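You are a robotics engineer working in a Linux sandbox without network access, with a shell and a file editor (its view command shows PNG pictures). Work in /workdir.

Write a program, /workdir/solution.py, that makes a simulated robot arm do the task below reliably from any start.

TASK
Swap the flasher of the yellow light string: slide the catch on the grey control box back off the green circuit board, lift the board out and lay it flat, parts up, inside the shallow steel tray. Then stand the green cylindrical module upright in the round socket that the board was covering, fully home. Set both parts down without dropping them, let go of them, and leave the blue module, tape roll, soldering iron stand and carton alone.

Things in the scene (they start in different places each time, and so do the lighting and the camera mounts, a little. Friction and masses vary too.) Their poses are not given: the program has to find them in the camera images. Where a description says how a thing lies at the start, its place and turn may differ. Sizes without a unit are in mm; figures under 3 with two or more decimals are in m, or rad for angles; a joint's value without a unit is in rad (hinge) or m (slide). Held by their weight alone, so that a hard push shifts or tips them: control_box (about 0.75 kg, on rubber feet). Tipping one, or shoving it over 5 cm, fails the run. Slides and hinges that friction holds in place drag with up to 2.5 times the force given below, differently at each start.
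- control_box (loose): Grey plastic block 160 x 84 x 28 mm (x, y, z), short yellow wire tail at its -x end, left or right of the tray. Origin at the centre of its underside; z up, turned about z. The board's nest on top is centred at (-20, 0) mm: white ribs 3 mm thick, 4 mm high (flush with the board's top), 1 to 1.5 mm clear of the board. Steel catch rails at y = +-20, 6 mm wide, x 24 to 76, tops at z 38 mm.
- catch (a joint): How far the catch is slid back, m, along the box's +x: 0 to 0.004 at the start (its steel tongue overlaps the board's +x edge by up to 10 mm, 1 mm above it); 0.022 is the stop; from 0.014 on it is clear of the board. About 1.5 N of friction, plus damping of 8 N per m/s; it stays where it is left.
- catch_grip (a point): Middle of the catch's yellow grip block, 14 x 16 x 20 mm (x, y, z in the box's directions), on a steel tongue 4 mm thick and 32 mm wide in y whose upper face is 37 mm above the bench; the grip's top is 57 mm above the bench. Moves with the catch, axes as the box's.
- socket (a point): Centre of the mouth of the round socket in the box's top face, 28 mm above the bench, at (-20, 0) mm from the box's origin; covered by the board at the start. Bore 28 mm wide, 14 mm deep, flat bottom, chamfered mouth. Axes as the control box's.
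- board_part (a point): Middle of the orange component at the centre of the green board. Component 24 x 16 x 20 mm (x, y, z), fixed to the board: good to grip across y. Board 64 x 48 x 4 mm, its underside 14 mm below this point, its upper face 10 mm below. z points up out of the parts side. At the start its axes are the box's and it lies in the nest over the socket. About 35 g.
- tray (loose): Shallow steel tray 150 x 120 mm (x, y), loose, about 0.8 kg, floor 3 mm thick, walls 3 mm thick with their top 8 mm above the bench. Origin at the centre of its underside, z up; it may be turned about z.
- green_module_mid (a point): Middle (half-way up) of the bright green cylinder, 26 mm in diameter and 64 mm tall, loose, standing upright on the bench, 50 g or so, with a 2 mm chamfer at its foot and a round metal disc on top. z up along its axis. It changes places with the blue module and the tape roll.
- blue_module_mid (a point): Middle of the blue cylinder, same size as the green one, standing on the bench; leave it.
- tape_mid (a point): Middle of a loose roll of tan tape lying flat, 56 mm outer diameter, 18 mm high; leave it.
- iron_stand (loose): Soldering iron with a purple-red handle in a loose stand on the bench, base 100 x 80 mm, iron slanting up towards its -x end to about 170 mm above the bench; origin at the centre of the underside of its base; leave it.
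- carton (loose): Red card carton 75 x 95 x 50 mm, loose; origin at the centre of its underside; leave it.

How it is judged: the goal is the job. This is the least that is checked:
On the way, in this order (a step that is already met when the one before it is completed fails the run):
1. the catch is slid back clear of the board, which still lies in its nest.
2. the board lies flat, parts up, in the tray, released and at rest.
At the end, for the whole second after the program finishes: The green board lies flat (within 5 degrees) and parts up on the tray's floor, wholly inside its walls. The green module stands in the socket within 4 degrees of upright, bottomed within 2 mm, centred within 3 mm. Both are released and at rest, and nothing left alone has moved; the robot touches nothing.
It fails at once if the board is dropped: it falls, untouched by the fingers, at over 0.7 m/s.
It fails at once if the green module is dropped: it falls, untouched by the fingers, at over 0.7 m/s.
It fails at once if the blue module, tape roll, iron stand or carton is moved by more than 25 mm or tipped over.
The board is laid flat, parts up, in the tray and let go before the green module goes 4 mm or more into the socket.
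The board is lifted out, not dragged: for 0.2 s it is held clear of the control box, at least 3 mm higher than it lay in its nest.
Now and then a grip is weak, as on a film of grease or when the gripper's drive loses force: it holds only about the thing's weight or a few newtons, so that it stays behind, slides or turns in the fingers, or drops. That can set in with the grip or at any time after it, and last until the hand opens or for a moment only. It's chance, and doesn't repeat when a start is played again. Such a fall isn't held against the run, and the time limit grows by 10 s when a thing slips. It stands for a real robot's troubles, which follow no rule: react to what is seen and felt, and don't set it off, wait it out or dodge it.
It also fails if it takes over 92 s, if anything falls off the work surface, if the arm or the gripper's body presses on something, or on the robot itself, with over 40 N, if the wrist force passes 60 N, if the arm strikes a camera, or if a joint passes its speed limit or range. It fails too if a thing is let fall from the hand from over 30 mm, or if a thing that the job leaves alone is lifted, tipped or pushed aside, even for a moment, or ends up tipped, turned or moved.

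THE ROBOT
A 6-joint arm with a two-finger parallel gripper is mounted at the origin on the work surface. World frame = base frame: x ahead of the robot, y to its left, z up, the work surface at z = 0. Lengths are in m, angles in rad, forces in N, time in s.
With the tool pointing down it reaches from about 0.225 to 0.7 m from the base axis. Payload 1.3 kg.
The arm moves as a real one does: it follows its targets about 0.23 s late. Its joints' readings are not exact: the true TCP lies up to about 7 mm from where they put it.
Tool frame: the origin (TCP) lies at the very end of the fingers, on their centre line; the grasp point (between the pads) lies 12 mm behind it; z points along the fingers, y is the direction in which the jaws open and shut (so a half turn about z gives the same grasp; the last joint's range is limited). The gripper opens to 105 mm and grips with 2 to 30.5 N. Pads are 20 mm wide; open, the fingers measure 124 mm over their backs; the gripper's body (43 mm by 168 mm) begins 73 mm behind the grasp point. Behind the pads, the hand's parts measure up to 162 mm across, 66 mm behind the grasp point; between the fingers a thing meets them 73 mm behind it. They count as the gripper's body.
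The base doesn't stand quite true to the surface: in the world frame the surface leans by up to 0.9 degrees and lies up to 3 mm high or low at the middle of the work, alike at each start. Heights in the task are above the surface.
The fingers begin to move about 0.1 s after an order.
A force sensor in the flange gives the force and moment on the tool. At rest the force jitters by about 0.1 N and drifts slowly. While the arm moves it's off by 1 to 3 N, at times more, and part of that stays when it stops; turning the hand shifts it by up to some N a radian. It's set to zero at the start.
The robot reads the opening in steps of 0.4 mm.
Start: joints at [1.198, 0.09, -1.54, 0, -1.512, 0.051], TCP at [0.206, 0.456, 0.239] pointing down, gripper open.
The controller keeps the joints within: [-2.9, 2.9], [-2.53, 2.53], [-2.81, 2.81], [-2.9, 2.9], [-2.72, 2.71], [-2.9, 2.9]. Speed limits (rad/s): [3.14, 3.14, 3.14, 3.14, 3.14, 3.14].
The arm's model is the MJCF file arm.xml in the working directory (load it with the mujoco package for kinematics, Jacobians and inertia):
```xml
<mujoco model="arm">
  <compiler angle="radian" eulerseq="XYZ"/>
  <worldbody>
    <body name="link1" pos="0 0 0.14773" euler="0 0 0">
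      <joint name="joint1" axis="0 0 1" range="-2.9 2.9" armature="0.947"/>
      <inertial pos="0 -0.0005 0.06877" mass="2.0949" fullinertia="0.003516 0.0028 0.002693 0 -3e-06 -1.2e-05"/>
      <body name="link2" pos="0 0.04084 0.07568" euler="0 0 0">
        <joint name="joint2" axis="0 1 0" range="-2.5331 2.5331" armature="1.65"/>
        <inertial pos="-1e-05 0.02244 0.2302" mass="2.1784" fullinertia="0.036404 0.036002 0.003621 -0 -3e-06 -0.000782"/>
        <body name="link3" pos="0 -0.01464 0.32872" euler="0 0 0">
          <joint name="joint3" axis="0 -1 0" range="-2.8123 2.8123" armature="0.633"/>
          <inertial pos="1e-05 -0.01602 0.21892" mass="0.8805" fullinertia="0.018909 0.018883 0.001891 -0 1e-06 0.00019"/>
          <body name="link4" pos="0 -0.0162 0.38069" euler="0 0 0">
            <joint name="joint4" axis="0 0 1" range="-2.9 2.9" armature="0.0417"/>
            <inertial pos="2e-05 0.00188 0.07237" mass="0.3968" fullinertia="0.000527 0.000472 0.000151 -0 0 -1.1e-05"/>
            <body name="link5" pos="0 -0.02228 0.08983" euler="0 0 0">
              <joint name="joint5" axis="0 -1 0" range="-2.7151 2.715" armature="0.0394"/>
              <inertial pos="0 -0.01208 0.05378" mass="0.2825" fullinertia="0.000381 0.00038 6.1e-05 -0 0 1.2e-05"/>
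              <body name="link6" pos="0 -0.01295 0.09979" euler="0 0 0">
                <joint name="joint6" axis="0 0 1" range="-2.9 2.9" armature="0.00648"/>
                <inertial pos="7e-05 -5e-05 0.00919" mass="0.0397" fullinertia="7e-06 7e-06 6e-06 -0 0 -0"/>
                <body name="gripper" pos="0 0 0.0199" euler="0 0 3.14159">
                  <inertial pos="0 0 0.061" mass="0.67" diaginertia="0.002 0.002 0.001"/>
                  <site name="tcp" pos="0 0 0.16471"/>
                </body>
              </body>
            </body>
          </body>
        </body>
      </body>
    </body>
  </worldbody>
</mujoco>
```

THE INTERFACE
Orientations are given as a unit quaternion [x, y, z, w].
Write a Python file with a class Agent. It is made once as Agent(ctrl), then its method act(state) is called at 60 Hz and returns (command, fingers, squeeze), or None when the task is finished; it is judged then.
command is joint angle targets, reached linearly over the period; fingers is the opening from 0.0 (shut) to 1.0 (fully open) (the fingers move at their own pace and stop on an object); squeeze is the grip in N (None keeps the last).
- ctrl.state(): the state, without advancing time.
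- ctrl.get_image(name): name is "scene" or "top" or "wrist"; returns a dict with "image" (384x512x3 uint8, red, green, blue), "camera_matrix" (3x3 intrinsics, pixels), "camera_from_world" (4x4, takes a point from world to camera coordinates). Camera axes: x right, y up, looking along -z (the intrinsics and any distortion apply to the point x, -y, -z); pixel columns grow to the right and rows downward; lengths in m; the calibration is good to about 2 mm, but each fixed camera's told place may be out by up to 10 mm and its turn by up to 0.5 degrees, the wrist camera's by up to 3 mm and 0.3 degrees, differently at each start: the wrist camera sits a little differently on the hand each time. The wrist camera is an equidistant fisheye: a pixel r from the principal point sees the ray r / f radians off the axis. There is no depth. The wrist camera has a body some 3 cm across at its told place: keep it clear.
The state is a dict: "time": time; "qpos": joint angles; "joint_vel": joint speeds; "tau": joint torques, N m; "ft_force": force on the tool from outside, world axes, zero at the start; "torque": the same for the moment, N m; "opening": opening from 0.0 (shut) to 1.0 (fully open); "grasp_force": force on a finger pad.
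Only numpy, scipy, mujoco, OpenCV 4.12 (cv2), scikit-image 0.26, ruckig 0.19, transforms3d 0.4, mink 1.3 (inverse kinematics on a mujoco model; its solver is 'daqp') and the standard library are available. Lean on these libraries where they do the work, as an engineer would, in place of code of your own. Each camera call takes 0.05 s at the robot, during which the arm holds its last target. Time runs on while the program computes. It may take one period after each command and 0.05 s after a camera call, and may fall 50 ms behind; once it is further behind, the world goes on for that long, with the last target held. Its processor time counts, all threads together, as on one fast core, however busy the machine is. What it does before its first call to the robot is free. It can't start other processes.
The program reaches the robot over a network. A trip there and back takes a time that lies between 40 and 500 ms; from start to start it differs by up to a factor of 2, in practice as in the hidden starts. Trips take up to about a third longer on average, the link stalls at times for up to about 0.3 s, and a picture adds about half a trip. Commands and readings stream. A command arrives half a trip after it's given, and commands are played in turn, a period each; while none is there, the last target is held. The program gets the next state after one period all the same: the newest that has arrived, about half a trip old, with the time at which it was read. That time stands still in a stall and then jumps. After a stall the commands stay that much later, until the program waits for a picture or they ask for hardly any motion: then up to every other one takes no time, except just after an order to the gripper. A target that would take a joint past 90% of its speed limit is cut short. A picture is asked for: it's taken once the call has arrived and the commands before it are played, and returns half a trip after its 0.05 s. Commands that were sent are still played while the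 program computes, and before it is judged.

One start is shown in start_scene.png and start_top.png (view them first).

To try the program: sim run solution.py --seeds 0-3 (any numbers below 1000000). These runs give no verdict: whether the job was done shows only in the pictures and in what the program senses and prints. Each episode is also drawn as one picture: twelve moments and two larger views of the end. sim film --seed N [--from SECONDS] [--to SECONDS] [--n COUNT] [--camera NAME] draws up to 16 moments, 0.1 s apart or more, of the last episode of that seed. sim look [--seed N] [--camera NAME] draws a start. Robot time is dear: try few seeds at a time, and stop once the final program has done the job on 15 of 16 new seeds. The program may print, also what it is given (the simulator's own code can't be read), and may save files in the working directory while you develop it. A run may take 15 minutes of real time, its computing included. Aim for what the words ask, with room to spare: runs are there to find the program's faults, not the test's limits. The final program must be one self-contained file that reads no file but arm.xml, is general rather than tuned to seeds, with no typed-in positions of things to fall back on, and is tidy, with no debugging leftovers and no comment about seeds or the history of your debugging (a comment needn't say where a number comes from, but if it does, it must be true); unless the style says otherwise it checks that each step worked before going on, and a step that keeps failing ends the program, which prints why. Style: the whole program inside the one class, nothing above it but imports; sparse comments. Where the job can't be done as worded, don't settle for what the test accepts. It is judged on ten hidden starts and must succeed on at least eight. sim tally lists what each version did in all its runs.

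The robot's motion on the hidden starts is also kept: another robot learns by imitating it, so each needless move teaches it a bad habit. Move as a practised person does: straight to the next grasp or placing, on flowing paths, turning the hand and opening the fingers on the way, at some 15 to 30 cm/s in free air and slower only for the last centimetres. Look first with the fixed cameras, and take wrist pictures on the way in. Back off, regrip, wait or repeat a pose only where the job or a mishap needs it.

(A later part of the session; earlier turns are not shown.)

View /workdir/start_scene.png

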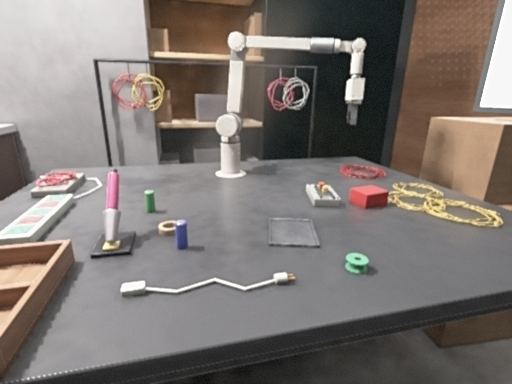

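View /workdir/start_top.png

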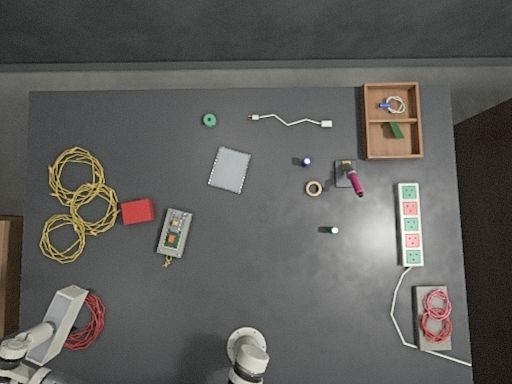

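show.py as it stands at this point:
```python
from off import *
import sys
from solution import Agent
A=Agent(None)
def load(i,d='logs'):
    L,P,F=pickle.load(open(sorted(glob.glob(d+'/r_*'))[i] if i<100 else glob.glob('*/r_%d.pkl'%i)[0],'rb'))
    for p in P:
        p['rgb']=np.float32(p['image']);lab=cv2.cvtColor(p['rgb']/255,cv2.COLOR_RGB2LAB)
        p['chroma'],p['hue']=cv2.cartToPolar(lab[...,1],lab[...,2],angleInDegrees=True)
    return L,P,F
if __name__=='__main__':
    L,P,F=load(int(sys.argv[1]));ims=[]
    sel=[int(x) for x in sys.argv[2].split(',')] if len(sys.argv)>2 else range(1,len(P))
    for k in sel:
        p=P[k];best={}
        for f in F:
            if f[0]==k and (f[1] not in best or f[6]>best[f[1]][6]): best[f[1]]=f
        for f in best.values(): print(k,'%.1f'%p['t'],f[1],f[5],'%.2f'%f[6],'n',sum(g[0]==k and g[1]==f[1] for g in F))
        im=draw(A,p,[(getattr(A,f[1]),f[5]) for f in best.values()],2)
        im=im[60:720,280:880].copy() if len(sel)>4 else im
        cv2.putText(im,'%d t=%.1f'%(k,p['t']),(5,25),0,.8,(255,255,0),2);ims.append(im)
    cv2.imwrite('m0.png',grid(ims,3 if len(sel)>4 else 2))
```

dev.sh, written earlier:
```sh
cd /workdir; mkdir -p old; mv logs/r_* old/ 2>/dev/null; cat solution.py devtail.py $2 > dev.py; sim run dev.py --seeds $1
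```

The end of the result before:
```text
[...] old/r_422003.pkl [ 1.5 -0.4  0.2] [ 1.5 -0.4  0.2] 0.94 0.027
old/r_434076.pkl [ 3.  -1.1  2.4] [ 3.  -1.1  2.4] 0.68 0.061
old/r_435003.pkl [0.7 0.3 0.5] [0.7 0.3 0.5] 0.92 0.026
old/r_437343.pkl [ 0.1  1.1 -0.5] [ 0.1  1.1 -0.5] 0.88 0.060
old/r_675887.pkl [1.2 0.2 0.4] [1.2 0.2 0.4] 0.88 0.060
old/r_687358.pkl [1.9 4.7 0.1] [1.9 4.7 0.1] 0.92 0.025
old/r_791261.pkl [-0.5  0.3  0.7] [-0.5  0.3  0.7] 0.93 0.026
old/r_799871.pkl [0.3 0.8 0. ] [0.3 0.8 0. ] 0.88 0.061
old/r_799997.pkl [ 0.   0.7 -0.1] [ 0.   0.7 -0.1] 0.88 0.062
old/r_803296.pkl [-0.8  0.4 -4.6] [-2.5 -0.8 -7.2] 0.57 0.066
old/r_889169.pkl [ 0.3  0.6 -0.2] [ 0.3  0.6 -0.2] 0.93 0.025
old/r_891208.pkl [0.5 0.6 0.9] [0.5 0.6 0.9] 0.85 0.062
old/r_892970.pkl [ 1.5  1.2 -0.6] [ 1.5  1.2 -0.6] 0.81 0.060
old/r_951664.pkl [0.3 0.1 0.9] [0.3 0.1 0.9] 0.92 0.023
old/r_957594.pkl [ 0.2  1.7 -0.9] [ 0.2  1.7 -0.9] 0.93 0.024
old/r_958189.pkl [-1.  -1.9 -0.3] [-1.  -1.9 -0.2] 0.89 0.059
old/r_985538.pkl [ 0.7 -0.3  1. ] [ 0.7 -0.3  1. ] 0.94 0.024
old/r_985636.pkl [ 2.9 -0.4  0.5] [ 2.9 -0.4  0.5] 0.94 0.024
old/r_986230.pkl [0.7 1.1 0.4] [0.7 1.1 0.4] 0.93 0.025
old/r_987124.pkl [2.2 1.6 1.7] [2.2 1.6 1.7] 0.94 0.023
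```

```bash
cd /workdir; sim film --seed 35 --from 12.6 --to 14.1 --n 6; python - <<'E'
from show import *
L,P,F=load(150962)
class C:
    def get_image(s,n): return dict(P[0])
A.ctrl=C();top=A.look('top');run(A.find_box(top));run(A.find_tray(top));run(A.find_others(top))
print(A.module,[len(o) for o in A.obstacles]);print(A.obstacles[-1].reshape(14,9,3).mean(1))
l=[l for l in L if l['st']['time']>13.26][0];print(l['hand'],l['st']['ft_force'],l['st']['torque'],[l for l in L if l['st']['time']>13.41][0]['st']['torque'],[l for l in L if l['st']['time']>13.1][0]['st']['torque'])
im=cv2.resize(top['image'],None,fx=6,fy=6,interpolation=cv2.INTER_CUBIC)
for o in A.obstacles:
    for p in A.project(top,o): cv2.circle(im,(p*6+3).astype(int),1,(0,255,255),-1)
k=[f[0] for f in F if f[1]=='module_edges'][0]
cv2.imwrite('m0.png',np.hstack([im[700:1468,1600:2400],cv2.resize(P[k]['image'],None,fx=2,fy=2)])[...,::-1])
E
```

View /workdir/m0.png

```text
picture: /workdir/pics/part_1_35.png
[ 0.5421 -0.3036  0.032   0.      0.      0.    ] [174, 37, 27, 126]
[[ 0.7299 -0.3429  0.0115]
 [ 0.7161 -0.3423  0.0245]
 [ 0.7023 -0.3417  0.0375]
 [ 0.6885 -0.3411  0.0505]
 [ 0.6746 -0.3405  0.0635]
 [ 0.6608 -0.3399  0.0765]
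 [ 0.647  -0.3392  0.0895]
 [ 0.6332 -0.3386  0.1025]
 [ 0.6194 -0.338   0.1155]
 [ 0.6056 -0.3374  0.1285]
 [ 0.5918 -0.3368  0.1415]
 [ 0.578  -0.3361  0.1545]
 [ 0.5641 -0.3355  0.1675]
 [ 0.5503 -0.3349  0.1805]]
[ 0.5394 -0.3047  0.0698  0.4143 -0.0017 -0.0029] [-7.1339  2.0692 12.9802] [-0.2526  0.1785 -0.1303] [-0.8234 -0.1113 -0.2431] [0.0353 0.0785 0.0006]
```

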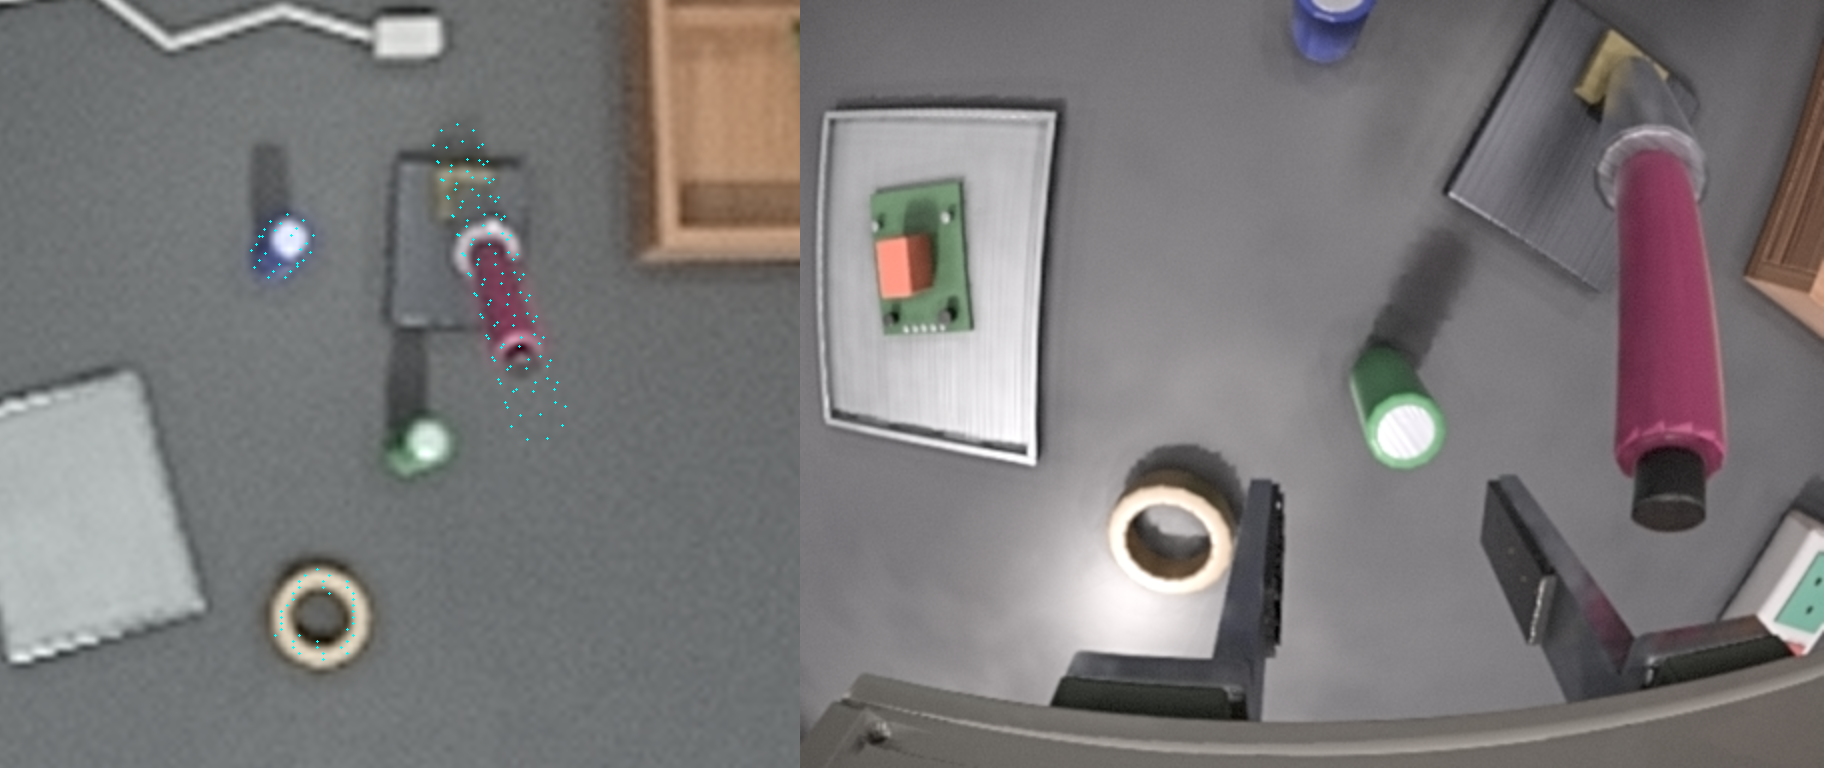

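```bash
cd /workdir && cat -n solution.py | sed -n 1,420p
```

```bash
cd /workdir && cat -n solution.py | sed -n 420,900p
```

```bash
cd /workdir && ls; cat t16.py; cat show.py; cat dev.sh; cat devtail.py; cat grab.py; cat ed.py; sim tally
```

```text
     1	import cv2
     2	import mink
     3	import mujoco
     4	import numpy as np
     5	import ruckig
     6	from scipy import ndimage
     7	from scipy.optimize import least_squares
     8	from scipy.spatial import KDTree
     9	from scipy.spatial.transform import Rotation
    10	
    11	
    12	class Agent:
    13	    """Opens the catch, moves the board to the tray and seats the green module.
    14	
    15	    The job is a generator that yields once per control period. A pose is
    16	    (x, y, z, yaw, pitch, roll); the hand's has its origin at the TCP and z up along the fingers.
    17	    """
    18	
    19	    DT = 1 / 60
    20	    STROKE = 0.105
    21	    FLIP = np.diag([1.0, -1.0, -1.0])
    22	    TRIES = 6
    23	
    24	    # In the box's frame: the board's underside, the seated module's middle, the TCP on the shut catch.
    25	    NEST = np.array([-0.02, 0, 0.028, 0, 0, 0])
    26	    SEAT = np.array([-0.02, 0, 0.046, 0, 0, 0])
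    27	    CATCH_GRIP = np.array([0.036, 0, 0.047])
    28	
    29	    # How far a fit may stray from its guess, for each element of the pose.
    30	    LEVEL = (0.01, 0.01, 0.006, 0.05, 0.002, 0.002)
    31	    ON_BENCH = (0.01, 0.01, 1e-4, 0.1, 1e-4, 1e-4)
    32	    NUDGED = (0.001, 0.004, 0.0002, 0.005, 0.001, 0.001)
    33	    IN_HAND = (0.003, 0.003, 0.002, 0.002, 0.03, 0.005)
    34	    LOOSE = (0.01, 0.01, 0.003, 0.1, 0.05, 0.05)
    35	    STANDING = (0.01, 0.01, 0.004, 1e-4, 0.02, 0.02)
    36	    SEATED = (0.01, 0.01, 1e-4, 1e-4, 1e-4, 1e-4)
    37	    LYING = (0.01, 0.01, 0.003, 0.1, 0.05, 1e-4)
    38	
    39	    # RGB weights that bring out an edge, and Lab hue ranges in degrees.
    40	    LUMA = (0.3, 0.59, 0.11)
    41	    GREEN = (-1.0, 2.0, -1.0)
    42	    ORANGE = (1.0, -0.5, -0.3)
    43	    YELLOW = (0.7, 0.4, -0.7)
    44	    HUES = dict(red=(15, 33), orange=(32, 66), tan=(68, 94), yellow=(82, 118), green=(122, 175),
    45	                blue=(260, 310), pink=(335, 368))
    46	
    47	    class Failure(Exception):
    48	        pass
    49	
    50	    class Slip(Exception):
    51	        pass
    52	
    53	    def __init__(self, ctrl):
    54	        cv2.setNumThreads(1)
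    55	        self.ctrl = ctrl
    56	        model = mujoco.MjModel.from_xml_path('arm.xml')
    57	        self.commanded, self.measured = mink.Configuration(model), mink.Configuration(model)
    58	        self.task = mink.FrameTask('tcp', 'site', position_cost=1.0, orientation_cost=0.3)
    59	        self.limits = [mink.ConfigurationLimit(model)]
    60	        self.strokes, self.forces, self.load = [], [], []
    61	        self.gap, self.squeeze, self.held_width = self.STROKE, 14.0, 0.0
    62	        self.camera_shift = 0.0
    63	        self.script = self.job()
    64	
    65	    def act(self, state):
    66	        self.state = state
    67	        self.measured.update(state['qpos'])
    68	        tcp = self.measured.get_transform_frame_to_world('tcp', 'site')
    69	        self.hand = self.pose(tcp.translation(), tcp.rotation().as_matrix() @ self.FLIP)
    70	        self.forces = self.forces[-19:] + [state['ft_force'][2]]
    71	        try:
    72	            next(self.script)
    73	        except StopIteration:
    74	            print('Done: the board lies in the tray and the green module is home.')
    75	            return None
    76	        except self.Failure as why:
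    77	            print(f'Stopped: {why}.')
    78	            return None
    79	        self.strokes = [(step, profile, t + self.DT) for step, profile, t in self.strokes
    80	                        if t + self.DT < profile.duration]
    81	        self.target = self.goal - sum(step * (1 - profile.at_time(t)[0][0]) for step, profile, t in self.strokes)
    82	        self.solve(self.commanded, self.target)
    83	        return self.commanded.q.copy(), self.gap / self.STROKE, self.squeeze
    84	
    85	    def require(self, ok, why):
    86	        if not ok:
    87	            raise self.Failure(why)
    88	
    89	    # ---- The job
    90	
    91	    def job(self):
    92	        self.commanded.update(self.state['qpos'])
    93	        self.goal = self.target = self.hand
    94	        wrist = self.ctrl.get_image('wrist')
    95	        camera = np.linalg.inv(wrist['camera_from_world'])
    96	        self.mount = self.relative(self.pose(camera[:3, 3], camera[:3, :3]), self.hand)
    97	        top = self.look('top')
    98	        yield from self.find_box(top)
    99	        self.gap = 0.044
   100	        above_catch = self.over(self.at(self.box, self.CATCH_GRIP + [0, 0, 0.04]), self.box[3])
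   101	        self.move(above_catch + [0, 0, 0.03, 0, 0, 0])
   102	        yield from self.find_tray(top)
   103	        yield from self.find_others(top)
   104	        yield from self.round_off(above_catch)
   105	        yield from self.open_catch()
   106	        yield from self.move_board()
   107	        yield from self.move_module()
   108	        yield from self.wait()
   109	
   110	    def open_catch(self):
   111	        surveyed = self.box.copy()
   112	        yield from self.sight_box(30)
   113	        self.shift_survey(np.r_[self.box[:2] - surveyed[:2], 0])
   114	        slid = yield from self.find_catch(self.pic)
   115	        for _ in range(self.TRIES):
   116	            self.gap = 0.036
   117	            yield from self.descend(self.over(self.at(self.box, self.CATCH_GRIP + [slid, 0, 0]), self.box[3]))
   118	            if (yield from self.close(0.016)):
   119	                self.move(self.over(self.at(self.box, self.CATCH_GRIP + [0.0215, 0, 0]), self.box[3]), 0.06)
   120	                yield from self.arrive(0.003)
   121	            pic, centred = self.look(), abs(self.opening() - 0.016) < 0.002
   122	            self.gap = 0.036
   123	            box, share = yield from self.fit(pic, self.box_edges, self.box, self.NUDGED, 6)
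   124	            if share > 0.5:
   125	                self.box = box
   126	                if centred:
   127	                    self.calibrate(pic)
   128	            slid = yield from self.find_catch(pic)
   129	            yield from self.release(0.036)
   130	            if slid > 0.0155:
   131	                return
   132	            print('The catch is not clear of the board; gripping it again.')
   133	        raise self.Failure('the catch does not slide back')
   134	
   135	    def move_board(self):
   136	        board = self.compose(self.box, self.NEST)
   137	        board[4:] = 0
   138	        self.move(self.over(self.at(board, [0, 0, 0.023]), board[3]), 0.2)
   139	        yield from self.wait(0.3)
   140	        for _ in range(self.TRIES):
   141	            try:
   142	                board = yield from self.lay_board(board)
   143	            except self.Slip:
   144	                print('The board is not in the hand; looking for it.')
   145	                yield from self.step_back()
   146	            board = yield from self.find_board(board)
   147	            if self.in_tray(board):
   148	                self.board = board
   149	                return
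   150	            self.gap = 0.034
   151	            board = yield from self.approach(board, self.board_grasp(board), self.find_board)
   152	        raise self.Failure('the board could not be laid in the tray')
   153	
   154	    def lay_board(self, board):
   155	        grasp = self.board_grasp(board)
   156	        yield from self.pick(grasp, 0.016, max(self.box[2] + 0.082, grasp[2] + 0.03))
   157	        held = np.array([0, 0, -0.01, 0, 0, 0])
   158	        yield from self.carry(self.over(self.tray[:3] + [0, 0, 0.05], grasp[3]))
   159	        held = yield from self.find_held(self.look(), self.board_edges, held, [0.032, 0.024, 0.004])
   160	        self.tray = yield from self.sight('tray', self.tray_edges, self.tray, 16, self.pic, 0.55)
   161	        place = self.over(self.at(self.tray, [0, 0, 0.003]), grasp[3])
   162	        yield from self.set_down(self.hand_for(place, held), 0.1)
   163	        yield from self.release(0.04)
   164	        yield from self.rise(self.tray[2] + 0.11, 0.2)
   165	        return place
   166	
   167	    def move_module(self):
   168	        box_top = [[x, y, 0.03] for x in np.linspace(-0.08, 0.08, 9) for y in np.linspace(-0.04, 0.04, 5)]
   169	        self.obstacles.append(self.at(self.box, box_top))
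   170	        module = self.module + [0, 0, self.tray[2], 0, 0, 0]
   171	        for attempt in range(self.TRIES):
   172	            try:
   173	                if self.tilt(module) > 0.6:
   174	                    module = yield from self.right_module(module)
   175	                else:
   176	                    self.gap = 0.052
   177	                    expected, grasp = module, (yield from self.module_grasp(module))
   178	                    module = yield from self.approach(module, grasp, self.find_module)
   179	                    if not attempt:
   180	                        self.shift_survey(np.r_[module[:2] - expected[:2], 0])
   181	                    if self.tilt(module) <= 0.6:
   182	                        module = yield from self.seat_module(module)
   183	            except self.Slip:
   184	                print('The module is not in the hand; looking for it.')
   185	                yield from self.step_back()
   186	            module = yield from self.find_module(module)
   187	            if (yield from self.is_home(module)):
   188	                return
   189	        raise self.Failure('the green module could not be seated')
   190	
   191	    def seat_module(self, module):
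   192	        grasp = yield from self.module_grasp(module)
   193	        yield from self.pick(grasp, 0.026, max(self.box[2] + 0.12, grasp[2] + 0.05))
   194	        held = np.array([0, 0, -0.005, 0, 0, 0])
   195	        home = yield from self.upright_at(self.at(self.box, self.SEAT[:3]), held)
   196	        yield from self.carry(home + [0, 0, 0.04, 0, 0, 0])
   197	        for _ in range(3):
   198	            held = yield from self.find_held(self.look(), self.module_edges, held, [0.013, 0.013, 0.032])
   199	            yield from self.sight_box(10, self.pic)
   200	            seat = self.over(self.at(self.box, self.SEAT[:3]), home[3])
   201	            home = self.hand_for(seat, held)
   202	            yield from self.descend(home + [0, 0, 0.022, 0, 0, 0], 0.06)
   203	            if (yield from self.set_down(home, 0.03)) < 0.0075:
   204	                yield from self.let_go()
   205	                return seat
   206	            print('The module caught on the rim; lining it up again.')
   207	            yield from self.rise(home[2] + 0.035)
   208	        yield from self.rise(self.box[2] + 0.12, 0.3)
   209	        return (yield from self.stand_aside(held))
   210	
   211	    def right_module(self, module):
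   212	        """Take a fallen module slantwise and stand it up, the hand then slanting the other way."""
   213	        print('The module has fallen over; standing it up.')
   214	        centre, axis = yield from self.sight_fallen(module)
   215	        heading, self.gap = np.arctan2(axis[1], axis[0]), 0.044
   216	        point = centre + 0.002 * axis - [0, 0, 0.003]
   217	        grasp = yield from self.best_pose([self.unwrap(np.r_[point, heading + turn, pitch, 0])
   218	                                           for slant in (0.8, 0.55) for turn, pitch in ((0, slant), (np.pi, -slant))])
   219	        self.move(grasp + [0, 0, 0.09, 0, 0, 0])
   220	        yield from self.wait(0.3)
   221	        self.move(grasp + [0, 0, 0.035, 0, 0, 0], 0.14)
   222	        short = yield from self.set_down(grasp, 0.03)
   223	        self.require(short < 0.008, 'the fingers have no room beside the fallen module')
   224	        grasp = self.goal + [0, 0, 0.002, 0, 0, 0]
   225	        yield from self.pick(grasp, 0.026, self.box[2] + 0.13)
   226	        along = axis @ self.turn(grasp)
   227	        held = np.r_[(centre - grasp[:3]) @ self.turn(grasp), 0, np.arctan2(along[0], along[2]), 0]
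   228	        return (yield from self.stand_aside(held))
   229	
   230	    def stand_aside(self, held):
   231	        """Stand the module on a free part of the bench, to be taken anew from above."""
   232	        spots = np.mgrid[0.3:0.6:0.02, -0.3:0.3:0.02].reshape(2, -1).T
   233	        taken = np.vstack(self.obstacles + [self.at(self.tray, self.tray_outline(None)[:, :3])])[:, :2]
   234	        room = KDTree(taken).query(spots)[0]
   235	        spot = spots[np.argmax(np.minimum(room, 0.12) - 0.1 * np.linalg.norm(spots - self.goal[:2], axis=1))]
   236	        place = np.r_[spot, (self.box[2] + self.tray[2]) / 2 + 0.032, 0, 0, 0]
   237	        end = yield from self.upright_at(place[:3], held)
   238	        yield from self.carry(end + [0, 0, 0.07, 0, 0, 0])
   239	        yield from self.descend(end + [0, 0, 0.02, 0, 0, 0])
   240	        yield from self.set_down(end, 0.025, 0.015)
   241	        yield from self.let_go()
   242	        self.move(self.over(place[:3] + [0, 0, 0.09], self.goal[3]))
   243	        yield from self.wait(0.1)
   244	        return place
   245	
   246	    def let_go(self):
   247	        yield from self.release(0.048)
   248	        self.move(self.compose(self.goal, [0, 0, 0.07, 0, 0, 0]), 0.2)
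   249	        yield from self.wait()
   250	
   251	    def in_tray(self, board):
   252	        corners = self.at(board, [[x, y, 0] for x in (-0.032, 0.032) for y in (-0.024, 0.024)])
   253	        inside = abs((corners - self.tray[:3]) @ self.turn(self.tray))[:, :2] < [0.071, 0.056]
   254	        return inside.all() and self.tilt(board) < 0.2
   255	
   256	    def is_home(self, module):
   257	        if np.linalg.norm(module[:3] - self.at(self.box, self.SEAT[:3])) > 0.02:
   258	            return False
   259	        yield from self.sight_box(4, self.pic)
   260	        # Fitted upright at the seated height, a module that leans or stands proud shows up off centre.
   261	        seat = self.over(self.at(self.box, self.SEAT[:3]), 0)
   262	        module, share = yield from self.fit(self.pic, self.seated_edges, seat, self.SEATED, 10)
   263	        if share < 0.45 or np.linalg.norm(module[:3] - seat[:3]) > 0.003:
   264	            return False
   265	        self.require(self.shows_disc(self.at(module, [0, 0, 0.032])), 'the green module is upside down')
   266	        return True
   267	
   268	    # ---- Choosing the hand's pose
   269	
   270	    def over(self, point, yaw):
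   271	        """A level pose, its yaw within a half turn of the direction from the base."""
   272	        return self.unwrap(np.r_[point, yaw, 0, 0])
   273	
   274	    @staticmethod
   275	    def unwrap(pose):
   276	        ahead = np.arctan2(pose[1], pose[0])
   277	        return np.r_[pose[:3], ahead + (pose[3] - ahead + np.pi) % (2 * np.pi) - np.pi, pose[4:]]
   278	
   279	    def hand_for(self, place, held):
   280	        return self.unwrap(self.compose(place, self.relative(np.zeros(6), held)))
   281	
   282	    def board_grasp(self, board):
   283	        board = board if self.tilt(board) > 0.12 else board * [1, 1, 1, 1, 0, 0]
   284	        grasps = [self.unwrap(self.compose(board, [0, 0, 0.01, turn, 0, 0])) for turn in (0, np.pi)]
   285	        return min(grasps, key=lambda g: abs(g[3] - self.goal[3]))
   286	
   287	    def module_grasp(self, module):
   288	        axis = self.turn(module)[:, 2] if self.tilt(module) > 0.12 else np.array([0, 0, 1])
   289	        grasps = []
   290	        for yaw in self.goal[3] + np.radians(np.arange(-180, 180, 10)):
   291	            ahead, left, up = axis @ self.turn(self.over(axis, yaw))
   292	            grasps.append(self.unwrap(np.r_[module[:3] + 0.005 * axis, yaw, np.arctan2(ahead, up), -np.arcsin(left)]))
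   293	        return (yield from self.best_pose(grasps))
   294	
   295	    def upright_at(self, point, held):
   296	        return (yield from self.best_pose([self.hand_for(self.over(point, self.goal[3] + turn), held)
   297	                                           for turn in np.radians(np.arange(-180, 180, 15))]))
   298	
   299	    def best_pose(self, poses):
   300	        """The reachable pose that best combines little turning with room around the hand."""
   301	        centres, halves = np.array(self.hand_solids(self.gap)).transpose(1, 0, 2)
   302	        costs = []
   303	        for i, pose in enumerate(poses):
   304	            cost = abs(pose[3] - self.goal[3])
   305	            for points in self.obstacles:
   306	                local = (points - pose[:3]) @ self.turn(pose)
   307	                room = np.linalg.norm(np.maximum(abs(local[:, None] - centres) - halves, 0), axis=2).min()
   308	                cost += 6 * max(0, 1 - room / min(0.04, 0.012 + 0.45 * points[:, 2].max())) ** 2
   309	            costs.append(cost)
   310	            if i % 12 == 11:
   311	                yield
   312	        for i in np.argsort(costs, kind='stable'):
   313	            if self.reachable(poses[i]):
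   314	                return poses[i]
   315	            yield
   316	        raise self.Failure('the hand cannot reach the green module')
   317	
   318	    def reachable(self, pose):
   319	        trial = mink.Configuration(self.commanded.model, self.commanded.q)
   320	        for via in np.linspace(self.target, pose + [0, 0, 0.06, 0, 0, 0], 14):
   321	            error = self.solve(trial, via)
   322	            if trial.q[4] > -0.3 or trial.q[2] > -0.3 or abs(trial.q[[3, 5]]).max() > 2.75:
   323	                return False
   324	        return error < 0.002
   325	
   326	    @staticmethod
   327	    def hand_solids(gap):
   328	        """Wrist, body, camera, fingers and their carriers as boxes: centre and half size."""
   329	        solids = [([0, 0, 0.25], [0.04, 0.04, 0.08]), ([0, 0, 0.13], [0.022, 0.084, 0.045]),
   330	                  ([0.079, 0.021, 0.145], [0.018, 0.018, 0.018])]
   331	        for side in (-1, 1):
   332	            solids.append(([0, side * (gap / 2 + 0.005), 0.04], [0.011, 0.005, 0.04]))
   333	            solids.append(([0, side * (gap / 2 + 0.016), 0.078], [0.016, 0.016, 0.01]))
   334	        return list(np.array(solids))
   335	
   336	    # ---- Handling
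   337	
   338	    def opening(self):
   339	        return self.state['opening'] * self.STROKE
   340	
   341	    def firm(self):
   342	        return self.state['grasp_force'] > self.squeeze / 2
   343	
   344	    def close(self, width):
   345	        """Grip on arrival. True if the fingers stop at the expected width."""
   346	        yield from self.arrive(0.008)
   347	        self.gap, steady = 0.0, 0
   348	        for _ in range(90):
   349	            before, then = self.opening(), self.state['time']
   350	            yield
   351	            if self.state['time'] == then:
   352	                continue
   353	            steady = steady + 1 if abs(self.opening() - before) < 3e-4 and before < width + 0.004 else 0
   354	            if steady > (1 if self.firm() else 12):
   355	                break
   356	        return abs(self.opening() - width) < 0.004
   357	
   358	    def pick(self, grasp, width, height):
   359	        """Grip and start lifting to a height; a grip that gives way before the part is up is taken anew."""
   360	        yield from self.descend(grasp)
   361	        for _ in range(self.TRIES):
   362	            if not (yield from self.close(width)):
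   363	                raise self.Slip
   364	            if self.firm():
   365	                self.move(np.r_[grasp[:2], height, grasp[3:]], 0.2)
   366	            while self.firm() and self.target[2] < grasp[2] + 0.75 * width:
   367	                yield
   368	            if self.firm():
   369	                self.held_width = width
   370	                return
   371	            print('The grip is weak; taking hold again.')
   372	            self.halt()
   373	            self.move(grasp)
   374	            yield from self.release(width + 0.018, 0.008)
   375	        raise self.Failure('the gripper stays weak')
   376	
   377	    def release(self, gap, by=0.002):
   378	        self.held_width, self.gap, self.load = 0.0, gap, []
   379	        free = min(self.opening() + by, gap - 0.002)
   380	        for _ in range(60):
   381	            if self.opening() > free:
   382	                return
   383	            yield
   384	        raise self.Failure('the fingers do not open')
   385	
   386	    def carry(self, end):
   387	        """Blend the lift into the crossing, and the crossing into the way down."""
   388	        while self.goal[2] - self.target[2] > 0.025:
   389	            yield from self.tick()
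   390	        self.move(np.r_[end[:2], self.goal[2], end[3:]])
   391	        yield from self.round_off(end)
   392	
   393	    def round_off(self, end):
   394	        """Bend the end of a crossing downwards; returns when the hand is slow enough for a sharp picture."""
   395	        yield from self.wait(0.35)
   396	        self.move(end, 0.08)
   397	        yield from self.wait(0.18)
   398	
   399	    def approach(self, part, grasp, find):
   400	        """Unless the hand is over a part already, go there and sight the part on the way in."""
   401	        if np.hypot(*(grasp - self.goal)[:2]) < 0.02 and abs(grasp - self.goal)[3:].max() < 0.3:
   402	            return part
   403	        self.move(grasp + [0, 0, 0.078, 0, 0, 0])
   404	        yield from self.round_off(grasp + [0, 0, 0.052, 0, 0, 0])
   405	        return (yield from find(part))
   406	
   407	    def descend(self, pose, speed=0.14):
   408	        """Line up above a pose while already moving down to it."""
   409	        self.move(np.r_[pose[:2], self.goal[2], pose[3:]])
   410	        yield from self.wait(0.35)
   411	        self.move(pose, speed)
   412	
   413	    def rise(self, height, early=0.0):
   414	        self.move(np.r_[self.goal[:2], max(height, self.goal[2]), self.goal[3:]], 0.22)
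   415	        yield from self.wait(early)
   416	
   417	    def set_down(self, pose, speed, beyond=0.007):
   418	        """Lower until the load is felt to touch. Returns how far above the pose that was."""
   419	        self.move(np.r_[pose[:2], self.goal[2], pose[3:]])
   420	        yield from self.wait(0.3)
```

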